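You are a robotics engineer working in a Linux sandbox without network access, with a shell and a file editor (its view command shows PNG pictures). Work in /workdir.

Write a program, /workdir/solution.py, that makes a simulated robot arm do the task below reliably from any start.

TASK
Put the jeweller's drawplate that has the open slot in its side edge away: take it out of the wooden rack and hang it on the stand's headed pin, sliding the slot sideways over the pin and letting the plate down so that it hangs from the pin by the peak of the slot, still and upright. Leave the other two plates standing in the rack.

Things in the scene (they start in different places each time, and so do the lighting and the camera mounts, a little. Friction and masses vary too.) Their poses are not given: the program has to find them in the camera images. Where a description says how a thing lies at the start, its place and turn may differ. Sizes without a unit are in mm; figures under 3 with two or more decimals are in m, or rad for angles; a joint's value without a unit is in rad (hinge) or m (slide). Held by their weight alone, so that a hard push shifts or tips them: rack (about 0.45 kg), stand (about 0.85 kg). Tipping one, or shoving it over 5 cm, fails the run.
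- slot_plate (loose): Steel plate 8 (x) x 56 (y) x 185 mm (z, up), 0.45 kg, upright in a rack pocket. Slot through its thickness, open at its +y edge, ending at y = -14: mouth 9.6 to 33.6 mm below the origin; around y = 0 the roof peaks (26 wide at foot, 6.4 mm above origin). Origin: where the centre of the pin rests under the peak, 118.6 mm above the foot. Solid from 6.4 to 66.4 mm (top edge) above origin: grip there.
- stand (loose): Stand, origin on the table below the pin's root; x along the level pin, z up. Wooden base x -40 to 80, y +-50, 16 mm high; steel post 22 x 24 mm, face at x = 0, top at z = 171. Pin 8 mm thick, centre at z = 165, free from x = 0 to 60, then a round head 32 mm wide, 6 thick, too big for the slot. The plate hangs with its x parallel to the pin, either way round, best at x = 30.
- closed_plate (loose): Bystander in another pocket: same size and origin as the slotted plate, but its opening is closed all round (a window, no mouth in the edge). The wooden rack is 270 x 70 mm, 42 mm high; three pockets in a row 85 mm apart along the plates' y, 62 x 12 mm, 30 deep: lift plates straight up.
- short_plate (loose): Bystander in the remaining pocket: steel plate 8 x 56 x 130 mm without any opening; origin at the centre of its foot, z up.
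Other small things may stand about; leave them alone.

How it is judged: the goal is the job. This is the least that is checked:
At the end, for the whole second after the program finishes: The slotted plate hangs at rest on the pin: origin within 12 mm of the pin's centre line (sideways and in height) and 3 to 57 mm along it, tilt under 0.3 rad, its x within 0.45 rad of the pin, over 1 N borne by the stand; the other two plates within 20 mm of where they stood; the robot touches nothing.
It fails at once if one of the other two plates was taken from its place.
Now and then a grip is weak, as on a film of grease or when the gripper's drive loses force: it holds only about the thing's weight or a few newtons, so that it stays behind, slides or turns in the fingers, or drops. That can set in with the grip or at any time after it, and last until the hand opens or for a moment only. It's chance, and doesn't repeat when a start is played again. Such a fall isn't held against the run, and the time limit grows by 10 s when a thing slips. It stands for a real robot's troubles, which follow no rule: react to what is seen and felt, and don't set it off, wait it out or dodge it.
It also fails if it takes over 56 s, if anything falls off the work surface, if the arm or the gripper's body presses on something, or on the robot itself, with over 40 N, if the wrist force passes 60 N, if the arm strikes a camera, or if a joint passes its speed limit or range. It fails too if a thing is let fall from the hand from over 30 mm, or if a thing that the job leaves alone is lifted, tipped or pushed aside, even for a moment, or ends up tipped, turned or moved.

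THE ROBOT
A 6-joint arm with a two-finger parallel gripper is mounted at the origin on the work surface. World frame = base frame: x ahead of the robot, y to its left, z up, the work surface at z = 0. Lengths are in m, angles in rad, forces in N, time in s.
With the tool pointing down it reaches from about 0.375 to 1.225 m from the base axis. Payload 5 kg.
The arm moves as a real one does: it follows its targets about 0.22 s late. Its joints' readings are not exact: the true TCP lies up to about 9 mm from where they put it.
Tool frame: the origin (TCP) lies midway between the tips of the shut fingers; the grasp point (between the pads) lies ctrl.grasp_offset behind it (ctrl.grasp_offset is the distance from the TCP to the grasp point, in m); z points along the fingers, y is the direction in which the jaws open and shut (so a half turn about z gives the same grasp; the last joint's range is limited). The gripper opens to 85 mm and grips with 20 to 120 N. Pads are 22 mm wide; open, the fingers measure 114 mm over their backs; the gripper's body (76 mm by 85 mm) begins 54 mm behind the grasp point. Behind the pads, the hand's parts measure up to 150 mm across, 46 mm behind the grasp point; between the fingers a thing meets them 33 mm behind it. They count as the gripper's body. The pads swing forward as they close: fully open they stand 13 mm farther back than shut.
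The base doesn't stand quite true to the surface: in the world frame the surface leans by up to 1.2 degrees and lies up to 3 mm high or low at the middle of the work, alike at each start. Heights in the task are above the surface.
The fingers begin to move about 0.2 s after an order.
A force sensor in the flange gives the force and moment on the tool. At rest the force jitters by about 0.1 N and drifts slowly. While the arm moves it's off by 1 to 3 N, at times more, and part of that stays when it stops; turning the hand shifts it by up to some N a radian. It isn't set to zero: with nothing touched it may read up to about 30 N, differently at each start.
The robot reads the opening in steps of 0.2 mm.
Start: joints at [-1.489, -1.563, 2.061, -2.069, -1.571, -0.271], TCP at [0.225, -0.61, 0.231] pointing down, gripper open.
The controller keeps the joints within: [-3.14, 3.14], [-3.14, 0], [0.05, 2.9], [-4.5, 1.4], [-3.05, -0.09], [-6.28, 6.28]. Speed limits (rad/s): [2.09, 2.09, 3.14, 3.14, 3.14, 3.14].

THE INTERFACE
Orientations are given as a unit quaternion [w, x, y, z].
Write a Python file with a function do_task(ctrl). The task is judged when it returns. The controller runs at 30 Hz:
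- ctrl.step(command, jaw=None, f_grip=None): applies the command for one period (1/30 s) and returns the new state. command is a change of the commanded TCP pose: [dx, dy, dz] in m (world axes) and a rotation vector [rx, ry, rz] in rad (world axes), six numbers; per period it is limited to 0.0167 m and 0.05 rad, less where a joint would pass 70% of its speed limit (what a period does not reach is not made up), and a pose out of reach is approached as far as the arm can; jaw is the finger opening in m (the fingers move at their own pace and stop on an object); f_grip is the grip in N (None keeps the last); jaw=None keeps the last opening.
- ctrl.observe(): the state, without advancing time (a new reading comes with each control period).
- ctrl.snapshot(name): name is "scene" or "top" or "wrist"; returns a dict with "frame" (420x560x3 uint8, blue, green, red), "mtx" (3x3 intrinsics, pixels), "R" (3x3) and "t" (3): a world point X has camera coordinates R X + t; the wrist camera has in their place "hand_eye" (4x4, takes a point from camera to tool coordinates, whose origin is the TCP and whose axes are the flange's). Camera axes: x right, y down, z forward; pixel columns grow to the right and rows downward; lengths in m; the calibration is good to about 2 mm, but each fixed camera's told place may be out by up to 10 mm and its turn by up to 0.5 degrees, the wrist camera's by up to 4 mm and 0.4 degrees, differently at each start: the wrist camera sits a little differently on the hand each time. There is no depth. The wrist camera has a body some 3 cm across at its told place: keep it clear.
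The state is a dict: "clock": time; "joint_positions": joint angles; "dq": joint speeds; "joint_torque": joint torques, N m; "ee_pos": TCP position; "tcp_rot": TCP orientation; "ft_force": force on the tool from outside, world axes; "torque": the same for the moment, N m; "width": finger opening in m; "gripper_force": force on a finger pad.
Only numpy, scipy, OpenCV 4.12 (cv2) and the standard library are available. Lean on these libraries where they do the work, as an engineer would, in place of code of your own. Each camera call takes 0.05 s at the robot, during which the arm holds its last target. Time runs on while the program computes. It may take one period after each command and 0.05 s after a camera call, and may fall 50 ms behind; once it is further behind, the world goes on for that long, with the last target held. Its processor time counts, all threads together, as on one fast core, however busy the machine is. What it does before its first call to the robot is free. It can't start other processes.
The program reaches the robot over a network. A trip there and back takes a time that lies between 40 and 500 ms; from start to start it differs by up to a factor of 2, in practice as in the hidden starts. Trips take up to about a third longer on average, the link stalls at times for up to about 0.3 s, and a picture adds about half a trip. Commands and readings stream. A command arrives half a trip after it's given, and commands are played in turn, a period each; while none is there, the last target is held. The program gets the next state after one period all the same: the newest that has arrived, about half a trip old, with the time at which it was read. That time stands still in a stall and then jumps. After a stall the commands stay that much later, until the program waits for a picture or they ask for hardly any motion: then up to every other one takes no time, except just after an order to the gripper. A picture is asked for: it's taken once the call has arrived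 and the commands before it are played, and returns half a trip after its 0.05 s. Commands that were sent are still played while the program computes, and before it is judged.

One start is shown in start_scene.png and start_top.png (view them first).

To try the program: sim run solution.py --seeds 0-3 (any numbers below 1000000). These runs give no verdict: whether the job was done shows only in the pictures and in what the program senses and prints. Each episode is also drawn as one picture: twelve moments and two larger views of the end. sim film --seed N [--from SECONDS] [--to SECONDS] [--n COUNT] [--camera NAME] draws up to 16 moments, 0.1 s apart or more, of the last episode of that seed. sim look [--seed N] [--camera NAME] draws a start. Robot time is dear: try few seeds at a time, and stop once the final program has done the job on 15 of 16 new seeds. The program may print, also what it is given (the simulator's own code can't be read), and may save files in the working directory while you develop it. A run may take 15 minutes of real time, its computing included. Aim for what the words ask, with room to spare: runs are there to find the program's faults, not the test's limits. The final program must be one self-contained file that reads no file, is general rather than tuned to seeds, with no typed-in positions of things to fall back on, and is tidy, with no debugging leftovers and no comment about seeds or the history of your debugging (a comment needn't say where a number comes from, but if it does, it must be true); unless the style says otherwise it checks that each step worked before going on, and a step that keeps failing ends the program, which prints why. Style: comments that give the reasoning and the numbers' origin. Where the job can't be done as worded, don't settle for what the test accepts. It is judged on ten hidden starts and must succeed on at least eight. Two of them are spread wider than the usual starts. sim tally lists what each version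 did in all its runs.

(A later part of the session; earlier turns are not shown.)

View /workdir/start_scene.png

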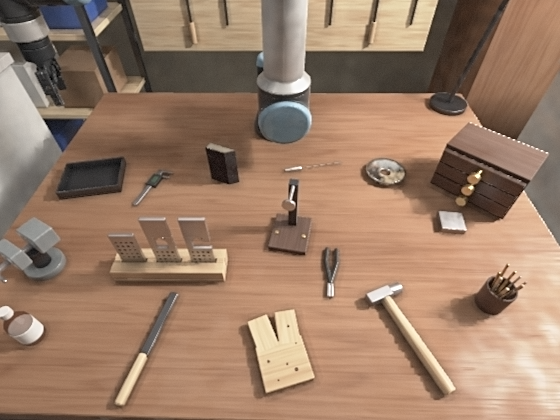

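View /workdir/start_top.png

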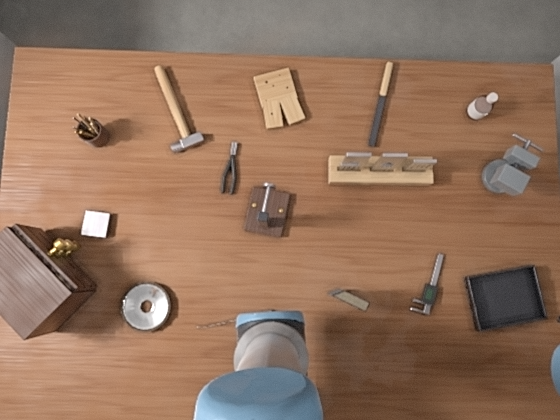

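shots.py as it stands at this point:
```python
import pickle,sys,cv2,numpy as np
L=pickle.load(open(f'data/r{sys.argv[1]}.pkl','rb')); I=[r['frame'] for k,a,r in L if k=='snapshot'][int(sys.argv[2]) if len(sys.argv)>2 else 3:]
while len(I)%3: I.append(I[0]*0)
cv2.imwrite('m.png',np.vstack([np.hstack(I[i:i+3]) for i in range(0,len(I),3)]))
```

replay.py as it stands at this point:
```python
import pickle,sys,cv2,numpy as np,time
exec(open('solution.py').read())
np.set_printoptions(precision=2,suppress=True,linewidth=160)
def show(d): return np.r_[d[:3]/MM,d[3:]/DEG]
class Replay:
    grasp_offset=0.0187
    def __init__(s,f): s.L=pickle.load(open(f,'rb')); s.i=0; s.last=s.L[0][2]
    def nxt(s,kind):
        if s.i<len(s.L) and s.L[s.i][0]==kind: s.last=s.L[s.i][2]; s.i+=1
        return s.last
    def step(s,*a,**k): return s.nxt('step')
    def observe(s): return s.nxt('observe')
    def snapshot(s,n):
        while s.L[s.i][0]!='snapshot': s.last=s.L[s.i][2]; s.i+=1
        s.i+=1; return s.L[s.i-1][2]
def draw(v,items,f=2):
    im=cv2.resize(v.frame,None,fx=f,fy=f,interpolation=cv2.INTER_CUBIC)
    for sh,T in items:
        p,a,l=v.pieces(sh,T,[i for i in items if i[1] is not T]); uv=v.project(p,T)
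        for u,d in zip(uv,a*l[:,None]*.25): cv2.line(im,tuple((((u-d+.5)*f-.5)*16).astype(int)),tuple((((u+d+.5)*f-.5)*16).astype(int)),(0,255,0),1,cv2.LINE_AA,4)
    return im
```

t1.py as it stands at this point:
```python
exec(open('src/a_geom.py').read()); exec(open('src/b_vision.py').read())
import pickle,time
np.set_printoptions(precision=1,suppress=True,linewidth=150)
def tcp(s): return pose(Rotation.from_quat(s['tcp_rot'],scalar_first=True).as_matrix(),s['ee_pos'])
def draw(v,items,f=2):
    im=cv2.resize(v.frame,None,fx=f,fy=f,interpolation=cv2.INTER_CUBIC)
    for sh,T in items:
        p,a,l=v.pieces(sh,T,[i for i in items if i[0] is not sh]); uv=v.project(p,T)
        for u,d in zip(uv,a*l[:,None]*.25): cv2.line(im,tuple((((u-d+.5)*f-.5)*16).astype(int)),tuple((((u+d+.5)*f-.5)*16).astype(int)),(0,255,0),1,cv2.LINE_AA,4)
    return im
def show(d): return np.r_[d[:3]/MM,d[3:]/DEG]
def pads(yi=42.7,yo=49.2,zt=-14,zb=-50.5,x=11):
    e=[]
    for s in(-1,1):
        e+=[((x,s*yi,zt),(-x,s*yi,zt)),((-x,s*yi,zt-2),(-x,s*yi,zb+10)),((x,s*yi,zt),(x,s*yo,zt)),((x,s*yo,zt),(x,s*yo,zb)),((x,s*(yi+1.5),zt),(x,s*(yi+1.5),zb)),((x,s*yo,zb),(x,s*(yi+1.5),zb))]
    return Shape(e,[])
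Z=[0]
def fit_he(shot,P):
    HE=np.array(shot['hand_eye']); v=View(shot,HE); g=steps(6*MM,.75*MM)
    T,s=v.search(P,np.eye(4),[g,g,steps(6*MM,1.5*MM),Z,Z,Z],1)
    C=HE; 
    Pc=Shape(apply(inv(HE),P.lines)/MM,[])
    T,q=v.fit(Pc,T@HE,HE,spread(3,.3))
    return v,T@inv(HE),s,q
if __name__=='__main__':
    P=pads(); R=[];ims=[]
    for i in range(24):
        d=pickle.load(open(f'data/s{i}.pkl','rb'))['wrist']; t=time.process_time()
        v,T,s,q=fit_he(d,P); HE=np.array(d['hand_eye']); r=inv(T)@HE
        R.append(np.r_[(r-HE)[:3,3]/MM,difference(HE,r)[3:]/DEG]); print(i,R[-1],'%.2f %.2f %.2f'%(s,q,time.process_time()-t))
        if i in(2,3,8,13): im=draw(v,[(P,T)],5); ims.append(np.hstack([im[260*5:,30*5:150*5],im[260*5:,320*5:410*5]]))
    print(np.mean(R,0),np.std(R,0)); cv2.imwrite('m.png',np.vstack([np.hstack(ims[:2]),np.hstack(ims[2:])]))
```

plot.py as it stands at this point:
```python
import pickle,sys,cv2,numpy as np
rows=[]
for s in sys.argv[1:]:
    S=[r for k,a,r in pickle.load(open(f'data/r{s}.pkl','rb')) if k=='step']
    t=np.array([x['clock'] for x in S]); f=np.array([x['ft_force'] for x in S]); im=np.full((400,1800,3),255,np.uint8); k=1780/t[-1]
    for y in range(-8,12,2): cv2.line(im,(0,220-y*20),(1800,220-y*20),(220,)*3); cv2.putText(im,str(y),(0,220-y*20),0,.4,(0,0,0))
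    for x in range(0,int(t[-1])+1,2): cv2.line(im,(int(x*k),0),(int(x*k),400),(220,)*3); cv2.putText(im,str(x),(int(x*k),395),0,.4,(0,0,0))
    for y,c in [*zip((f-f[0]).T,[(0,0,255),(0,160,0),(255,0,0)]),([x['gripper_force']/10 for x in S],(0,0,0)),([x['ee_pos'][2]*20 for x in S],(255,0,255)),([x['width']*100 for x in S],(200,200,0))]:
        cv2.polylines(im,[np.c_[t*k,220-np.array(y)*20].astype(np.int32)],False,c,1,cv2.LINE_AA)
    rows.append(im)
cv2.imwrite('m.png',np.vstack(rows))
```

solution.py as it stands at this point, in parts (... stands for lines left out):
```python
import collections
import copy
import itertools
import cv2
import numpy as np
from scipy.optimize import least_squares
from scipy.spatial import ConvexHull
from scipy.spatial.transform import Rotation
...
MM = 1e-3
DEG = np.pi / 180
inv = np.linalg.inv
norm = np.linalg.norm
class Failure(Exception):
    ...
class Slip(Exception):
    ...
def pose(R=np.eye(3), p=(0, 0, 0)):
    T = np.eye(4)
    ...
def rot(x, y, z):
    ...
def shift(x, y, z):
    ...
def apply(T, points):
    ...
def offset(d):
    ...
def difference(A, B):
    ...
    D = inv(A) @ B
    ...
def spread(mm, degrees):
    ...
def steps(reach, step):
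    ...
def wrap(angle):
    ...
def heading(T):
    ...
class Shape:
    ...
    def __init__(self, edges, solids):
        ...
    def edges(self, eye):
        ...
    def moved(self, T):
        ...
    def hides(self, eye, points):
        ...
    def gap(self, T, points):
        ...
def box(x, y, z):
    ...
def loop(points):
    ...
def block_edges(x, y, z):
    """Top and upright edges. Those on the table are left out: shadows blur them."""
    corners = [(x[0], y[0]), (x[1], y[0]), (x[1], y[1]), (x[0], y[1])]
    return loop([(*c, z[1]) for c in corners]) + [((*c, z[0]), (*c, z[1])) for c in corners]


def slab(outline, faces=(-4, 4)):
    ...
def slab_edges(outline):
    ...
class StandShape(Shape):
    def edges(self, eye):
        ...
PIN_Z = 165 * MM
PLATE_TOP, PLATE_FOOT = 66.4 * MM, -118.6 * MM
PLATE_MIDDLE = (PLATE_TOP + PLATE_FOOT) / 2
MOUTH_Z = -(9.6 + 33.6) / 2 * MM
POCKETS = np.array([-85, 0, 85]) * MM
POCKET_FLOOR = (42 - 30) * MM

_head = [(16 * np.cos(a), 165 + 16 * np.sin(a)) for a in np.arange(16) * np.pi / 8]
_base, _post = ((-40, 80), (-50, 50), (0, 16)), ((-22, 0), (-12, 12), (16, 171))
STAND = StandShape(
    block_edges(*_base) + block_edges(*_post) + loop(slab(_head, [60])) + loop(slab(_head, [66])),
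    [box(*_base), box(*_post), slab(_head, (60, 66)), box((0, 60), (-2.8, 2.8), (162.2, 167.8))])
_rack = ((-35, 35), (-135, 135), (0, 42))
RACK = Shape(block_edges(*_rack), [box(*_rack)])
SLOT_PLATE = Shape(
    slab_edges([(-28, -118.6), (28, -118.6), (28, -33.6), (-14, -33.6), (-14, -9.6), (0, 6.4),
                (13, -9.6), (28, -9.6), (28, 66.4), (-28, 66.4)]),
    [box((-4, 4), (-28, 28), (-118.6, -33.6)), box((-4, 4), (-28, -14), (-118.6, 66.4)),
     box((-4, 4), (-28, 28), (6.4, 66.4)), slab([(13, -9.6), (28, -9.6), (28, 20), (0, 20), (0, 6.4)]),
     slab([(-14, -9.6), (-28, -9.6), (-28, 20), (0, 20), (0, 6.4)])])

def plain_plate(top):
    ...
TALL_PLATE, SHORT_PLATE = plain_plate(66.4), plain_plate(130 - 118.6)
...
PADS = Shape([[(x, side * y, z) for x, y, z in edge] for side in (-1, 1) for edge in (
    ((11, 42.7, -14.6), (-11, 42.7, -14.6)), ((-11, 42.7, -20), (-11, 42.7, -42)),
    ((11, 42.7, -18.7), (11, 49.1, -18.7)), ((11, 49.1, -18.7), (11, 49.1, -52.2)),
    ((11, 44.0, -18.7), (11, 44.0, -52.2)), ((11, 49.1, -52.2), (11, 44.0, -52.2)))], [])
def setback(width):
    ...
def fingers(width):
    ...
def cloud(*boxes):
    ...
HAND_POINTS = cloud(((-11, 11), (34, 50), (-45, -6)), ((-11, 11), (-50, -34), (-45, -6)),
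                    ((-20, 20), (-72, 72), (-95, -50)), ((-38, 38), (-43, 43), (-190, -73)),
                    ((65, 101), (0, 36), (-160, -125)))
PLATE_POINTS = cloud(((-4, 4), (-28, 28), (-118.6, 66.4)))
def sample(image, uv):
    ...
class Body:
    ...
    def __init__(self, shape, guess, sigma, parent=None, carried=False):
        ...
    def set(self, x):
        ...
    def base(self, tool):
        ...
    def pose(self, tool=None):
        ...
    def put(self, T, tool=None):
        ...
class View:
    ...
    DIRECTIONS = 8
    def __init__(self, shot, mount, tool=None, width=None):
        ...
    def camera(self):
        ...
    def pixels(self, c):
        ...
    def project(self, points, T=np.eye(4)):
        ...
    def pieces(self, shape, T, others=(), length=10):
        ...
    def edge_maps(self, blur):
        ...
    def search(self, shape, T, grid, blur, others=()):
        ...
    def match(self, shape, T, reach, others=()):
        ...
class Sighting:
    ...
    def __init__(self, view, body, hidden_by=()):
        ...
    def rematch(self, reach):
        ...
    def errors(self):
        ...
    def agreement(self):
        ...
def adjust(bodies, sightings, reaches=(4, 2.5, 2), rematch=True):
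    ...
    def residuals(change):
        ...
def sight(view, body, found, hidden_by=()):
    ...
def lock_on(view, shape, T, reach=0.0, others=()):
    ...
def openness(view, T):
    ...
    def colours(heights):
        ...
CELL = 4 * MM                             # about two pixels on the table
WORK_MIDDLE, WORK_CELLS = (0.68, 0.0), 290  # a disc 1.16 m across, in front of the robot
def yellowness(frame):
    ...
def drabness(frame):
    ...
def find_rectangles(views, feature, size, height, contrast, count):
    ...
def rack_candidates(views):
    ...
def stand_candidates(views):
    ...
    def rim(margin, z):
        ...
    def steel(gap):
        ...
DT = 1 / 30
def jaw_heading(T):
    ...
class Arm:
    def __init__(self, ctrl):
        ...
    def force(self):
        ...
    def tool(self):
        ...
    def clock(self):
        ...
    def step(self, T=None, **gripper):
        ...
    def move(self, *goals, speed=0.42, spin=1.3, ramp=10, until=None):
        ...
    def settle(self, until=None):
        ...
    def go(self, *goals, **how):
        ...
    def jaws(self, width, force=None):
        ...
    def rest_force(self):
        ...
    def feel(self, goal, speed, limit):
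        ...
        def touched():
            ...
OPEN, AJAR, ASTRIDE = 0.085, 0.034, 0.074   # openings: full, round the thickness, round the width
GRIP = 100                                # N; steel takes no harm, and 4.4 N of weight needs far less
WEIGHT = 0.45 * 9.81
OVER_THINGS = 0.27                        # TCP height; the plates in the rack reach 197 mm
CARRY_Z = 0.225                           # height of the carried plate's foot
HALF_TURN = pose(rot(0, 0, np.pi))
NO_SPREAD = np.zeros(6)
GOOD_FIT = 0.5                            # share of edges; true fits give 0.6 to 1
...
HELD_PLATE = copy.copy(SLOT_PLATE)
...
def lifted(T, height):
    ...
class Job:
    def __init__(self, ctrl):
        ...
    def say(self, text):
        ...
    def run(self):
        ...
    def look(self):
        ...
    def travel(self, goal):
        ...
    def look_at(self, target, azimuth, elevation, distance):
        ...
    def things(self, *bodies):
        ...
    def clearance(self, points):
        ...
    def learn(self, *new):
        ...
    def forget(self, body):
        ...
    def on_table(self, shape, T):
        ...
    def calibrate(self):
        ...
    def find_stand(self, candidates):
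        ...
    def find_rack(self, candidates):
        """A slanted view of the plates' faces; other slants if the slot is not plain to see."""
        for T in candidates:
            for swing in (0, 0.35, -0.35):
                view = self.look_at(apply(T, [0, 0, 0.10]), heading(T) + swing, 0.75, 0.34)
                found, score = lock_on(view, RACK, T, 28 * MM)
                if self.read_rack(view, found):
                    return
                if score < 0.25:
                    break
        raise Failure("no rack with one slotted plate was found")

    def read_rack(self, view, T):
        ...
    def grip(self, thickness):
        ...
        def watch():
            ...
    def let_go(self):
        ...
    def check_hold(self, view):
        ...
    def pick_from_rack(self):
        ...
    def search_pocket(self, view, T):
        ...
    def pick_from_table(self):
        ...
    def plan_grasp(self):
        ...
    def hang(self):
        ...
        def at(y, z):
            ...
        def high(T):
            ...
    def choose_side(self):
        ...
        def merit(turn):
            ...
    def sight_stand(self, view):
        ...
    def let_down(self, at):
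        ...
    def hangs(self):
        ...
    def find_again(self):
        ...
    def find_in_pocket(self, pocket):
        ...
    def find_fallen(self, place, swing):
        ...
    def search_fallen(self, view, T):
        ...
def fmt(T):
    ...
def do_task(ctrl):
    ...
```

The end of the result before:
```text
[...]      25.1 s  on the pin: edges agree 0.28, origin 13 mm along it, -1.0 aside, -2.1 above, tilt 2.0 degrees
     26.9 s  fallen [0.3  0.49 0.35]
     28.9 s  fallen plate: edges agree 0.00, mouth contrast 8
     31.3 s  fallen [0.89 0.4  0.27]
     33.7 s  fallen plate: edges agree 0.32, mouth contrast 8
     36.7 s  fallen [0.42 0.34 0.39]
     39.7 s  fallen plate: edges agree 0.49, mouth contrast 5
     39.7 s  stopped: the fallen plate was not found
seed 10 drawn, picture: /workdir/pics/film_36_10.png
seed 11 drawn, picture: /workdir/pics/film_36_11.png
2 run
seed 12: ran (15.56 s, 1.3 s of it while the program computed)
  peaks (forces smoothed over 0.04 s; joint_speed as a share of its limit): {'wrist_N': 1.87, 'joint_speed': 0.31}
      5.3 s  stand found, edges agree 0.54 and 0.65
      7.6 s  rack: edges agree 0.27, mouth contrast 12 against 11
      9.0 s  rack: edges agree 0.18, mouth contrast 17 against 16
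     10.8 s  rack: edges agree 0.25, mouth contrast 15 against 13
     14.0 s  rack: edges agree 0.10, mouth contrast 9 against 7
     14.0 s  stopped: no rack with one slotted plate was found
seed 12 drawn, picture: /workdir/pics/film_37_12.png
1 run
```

```bash
cd /workdir; python3 shots.py 12 0; cp m.png m12.png; python3 shots.py 10 3; cp m.png m10.png; python3 shots.py 11 7; cp m.png m11.png
```

View /workdir/m12.png

View /workdir/m10.png

View /workdir/m11.png

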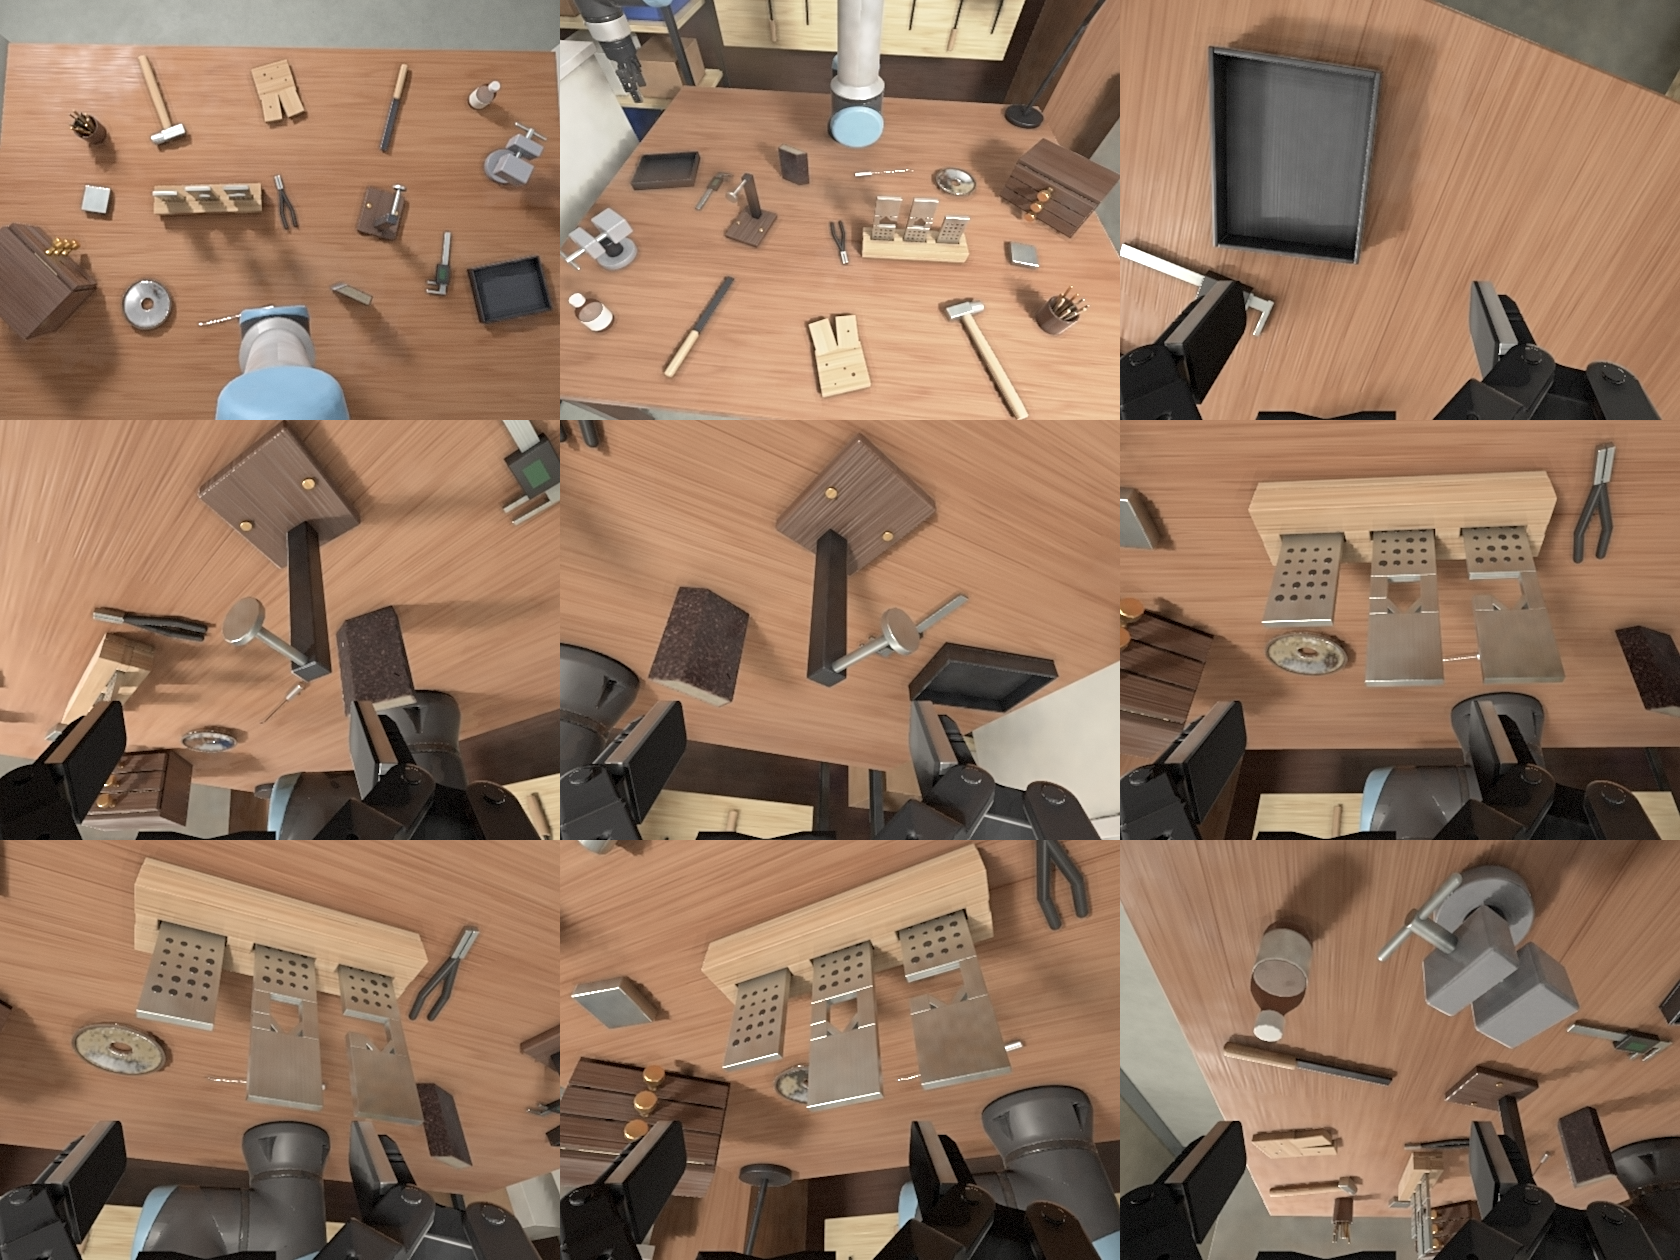

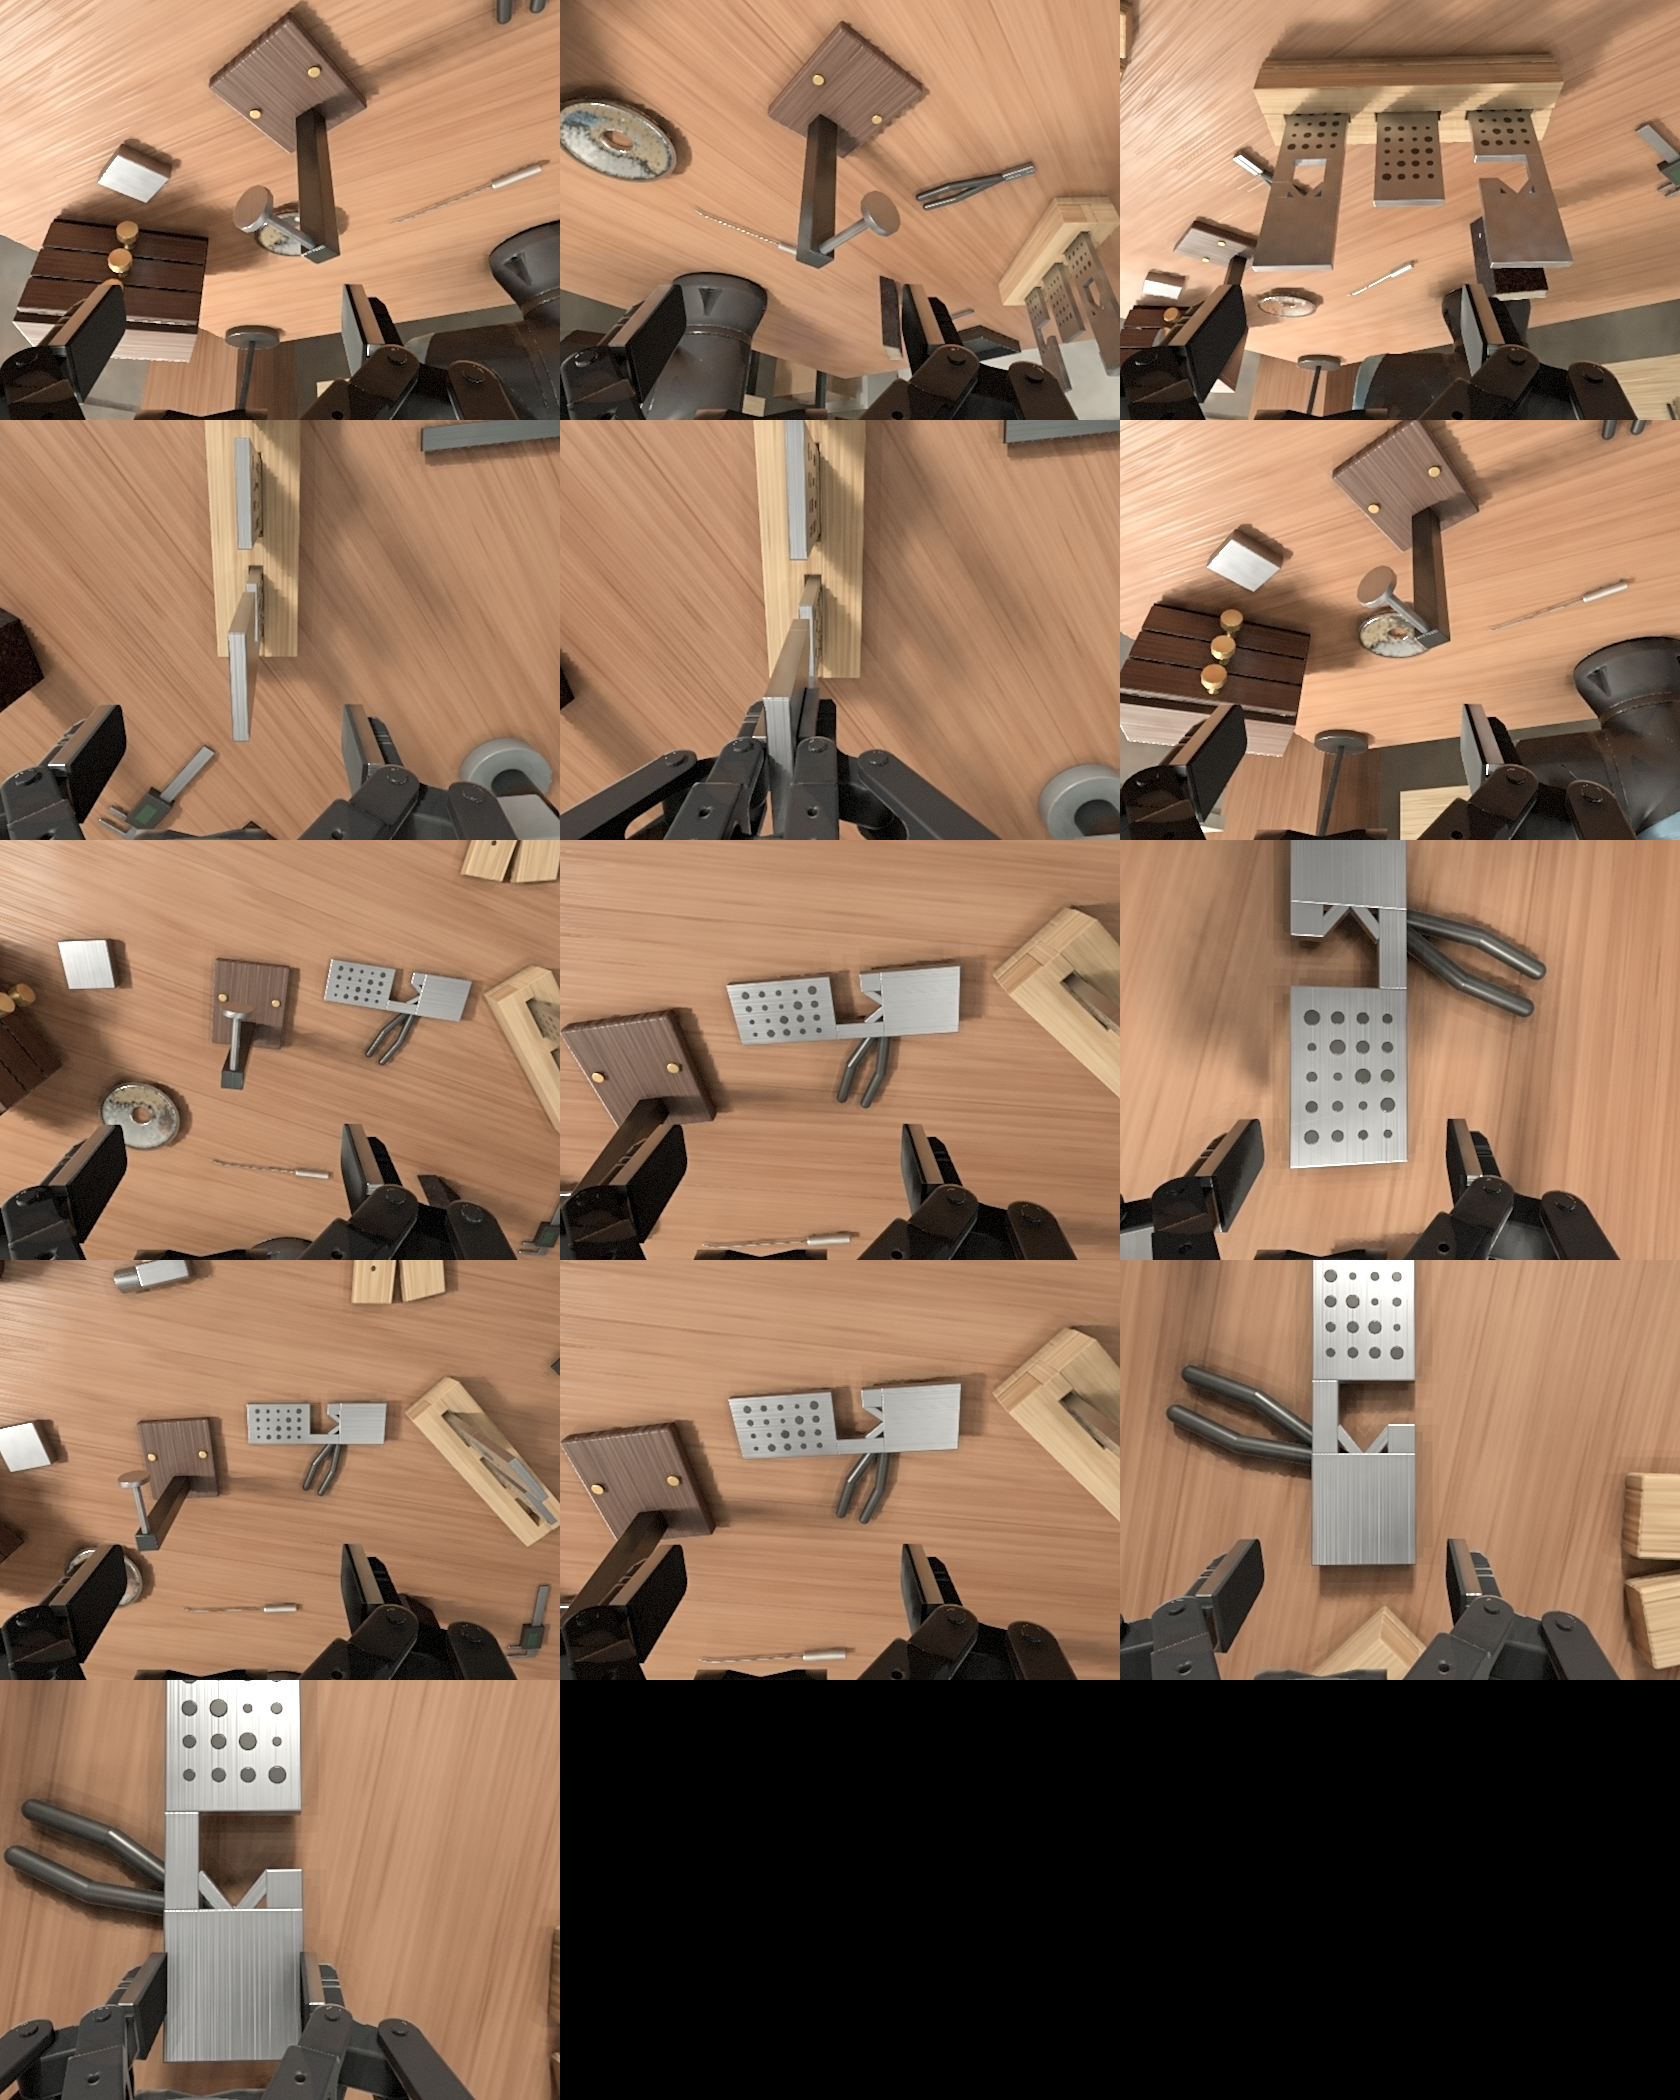

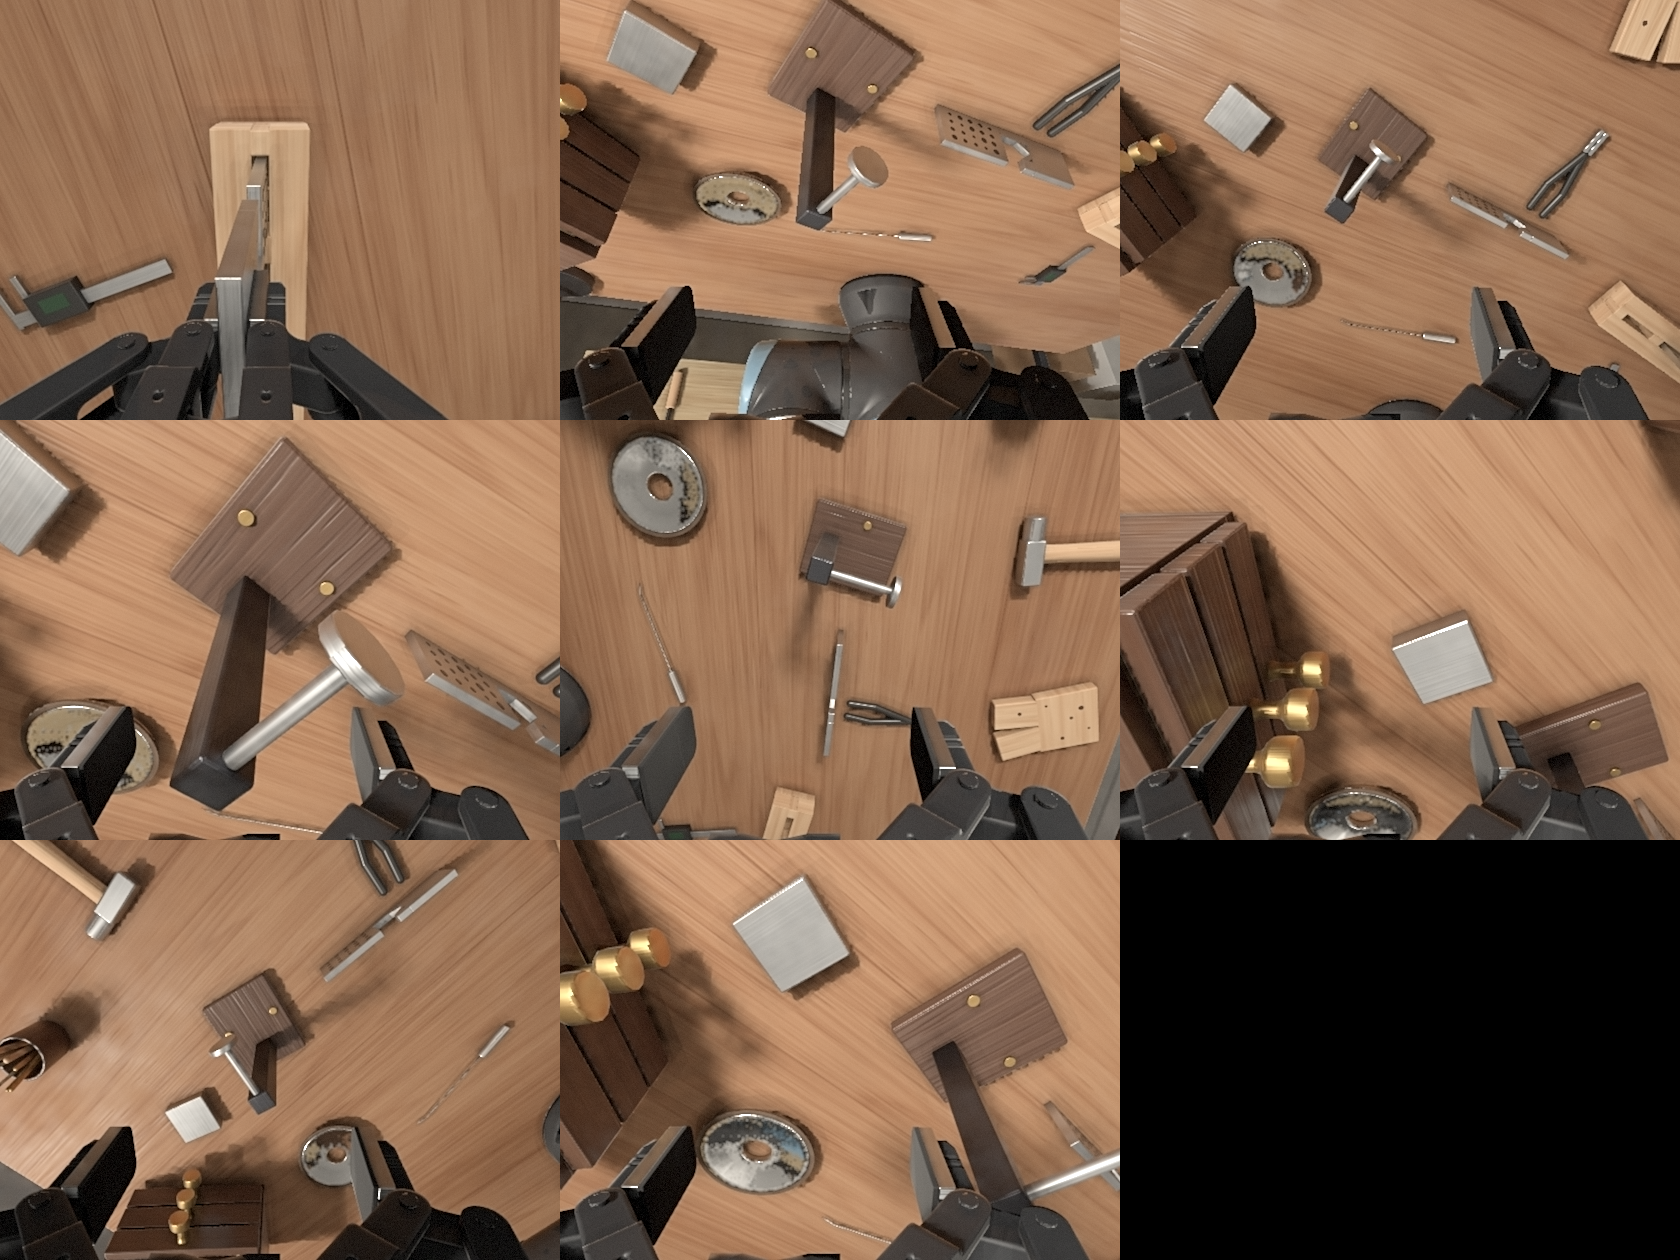

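```bash
cd /workdir; python3 - <<'E'
s=open('src/a_geom.py').read()
s=s.replace('''    """Top and upright edges. Those on the table are left out: shadows blur them."""
    corners = [(x[0], y[0]), (x[1], y[0]), (x[1], y[1]), (x[0], y[1])]
    return loop([(*c, z[1]) for c in corners]) + [((*c, z[0]), (*c, z[1])) for c in corners]
''','''    corners = [(x[0], y[0]), (x[1], y[0]), (x[1], y[1]), (x[0], y[1])]
    return [e for h in z for e in loop([(*c, h) for c in corners])] + [((*c, z[0]), (*c, z[1])) for c in corners]
''')
s=s.replace('''RACK = Shape(block_edges(*_rack), [box(*_rack)])
''','''_pockets = [edge for y in (-85, 0, 85) for edge in loop([(6, y - 31, 42), (6, y + 31, 42), (-6, y + 31, 42), (-6, y - 31, 42)])]
RACK = Shape(block_edges(*_rack) + _pockets, [box(*_rack)])
# For the first search: the rack with a tall plate in every pocket. Two of the three will fit.
_standing = [((-4, 4), (y - 28, y + 28), (42, 197)) for y in (-85, 0, 85)]
FULL_RACK = Shape([edge for b in (_rack, *_standing) for edge in block_edges(*b)], [box(*b) for b in (_rack, *_standing)])
''')
open('src/a_geom.py','w').write(s)
s=open('src/e_task.py').read()
s=s.replace("lock_on(view, RACK, T, 28 * MM)","lock_on(view, FULL_RACK, T, 28 * MM)")
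open('src/e_task.py','w').write(s)
E
cat src/*.py > solution.py
cat > t7.py <<'E'
from replay import *
ims=[]
class Stop(Exception): pass
for s in map(int,sys.argv[1:]):
    j=Job(Replay(f'data/r{s}.pkl')); j.say=lambda t:print('   ',t); print(s)
    def stop(): raise Stop
    j.pick_from_rack=stop
    try: j.run()
    except Stop: pass
    except Exception as e: print(repr(e))
    P=shift(.03,0,.165)
    for g in j.sightings:
        if g.body is j.stand:
            print('      %.2f %.2f'%(g.quality,g.agreement()),show(difference(j.stand.pose()@P,g.seen@P))); ims.append(draw(g.view,[(STAND,g.seen)],2)[:560,380:720])
    print('      mount',show(j.mount.x*j.mount.sigma),'table',show(j.table.x*j.table.sigma))
while len(ims)%6: ims.append(ims[0]*0)
cv2.imwrite('m.png',np.vstack([np.hstack(ims[i:i+6]) for i in range(0,len(ims),6)]))
E
python3 t7.py 6 7 8 9 10 11 12
```

View /workdir/m.png

```text
6
    stand found, edges agree 0.59 and 0.54
Failure('the arm cannot reach [ 0.59 -0.15  0.26]')
      0.67 0.59 [-2.75  0.95 -1.16 -0.35 -0.23 -0.17]
      0.55 0.54 [-1.09 -3.21 -0.81  0.6  -0.22 -0.25]
      mount [-2.24 -0.18  1.32  0.33  0.03 -0.11] table [ 0.    0.    2.74  0.07 -1.14  0.  ]
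7
    stand found, edges agree 0.59 and 0.78
    rack: edges agree 0.78, mouth contrast 63 against 7
      0.76 0.57 [-1.69  2.87 -2.37 -0.87  0.35  0.16]
      0.80 0.78 [-0.6  -0.98  0.22 -0.24 -0.52 -0.07]
      mount [ 0.73 -0.13 -0.21  0.21 -0.24 -0.14] table [ 0.    0.    5.1   0.17 -0.89  0.  ]
8
    stand found, edges agree 0.56 and 0.62
Failure('the arm cannot reach [ 0.62 -0.24  0.26]')
      0.58 0.56 [ 0.45 -0.15 -0.27 -0.02 -0.12  0.17]
      0.64 0.62 [ 1.28  2.23  1.33 -0.38  0.1  -0.32]
      mount [ 0.66 -1.32 -0.34 -0.08 -0.07 -0.21] table [ 0.    0.    6.49 -0.66 -0.77  0.  ]
9
    stand found, edges agree 0.47 and 0.57
Failure('the arm cannot reach [0.68 0.16 0.26]')
      0.70 0.47 [-2.53  6.61 -3.9  -0.52  0.15 -0.07]
      0.71 0.57 [-4.87 -1.35  1.94 -0.01 -0.89 -0.28]
      mount [-2.51  0.88 -0.6   0.61 -0.03 -0.23] table [ 0.    0.   -1.34  0.08 -0.62  0.  ]
10
    stand found, edges agree 0.40 and 0.58
Failure('the arm cannot reach [ 0.66 -0.22  0.26]')
      0.64 0.40 [-3.62  5.05 -7.22 -0.66  0.04 -0.06]
      0.59 0.58 [-1.79 -1.06 -0.41  0.21 -0.05 -0.11]
      mount [ 0.64 -1.15 -3.88  0.29  0.42  0.01] table [ 0.    0.    1.81  0.32 -1.18  0.  ]
11
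    stand found, edges agree 0.54 and 0.75
Failure('the arm cannot reach [ 0.48 -0.3   0.26]')
      0.65 0.54 [-2.01  2.6  -4.74 -0.26  0.13  0.37]
      0.73 0.75 [-0.94 -0.19 -0.15  0.26  0.07 -0.43]
      mount [-2.56 -2.64 -3.39  0.05  0.22 -0.23] table [ 0.    0.    4.44 -0.26 -1.04  0.  ]
12
    stand found, edges agree 0.47 and 0.58
Failure('the arm cannot reach [0.62 0.21 0.26]')
      0.68 0.47 [-5.5   4.15 -3.64 -0.91  0.44  0.1 ]
      0.67 0.58 [-2.31 -3.77 -0.91  0.13 -0.49 -0.44]
      mount [-0.59  1.49  1.25  0.47 -0.11 -0.35] table [ 0.    0.    3.36 -0.35 -0.7   0.  ]
```

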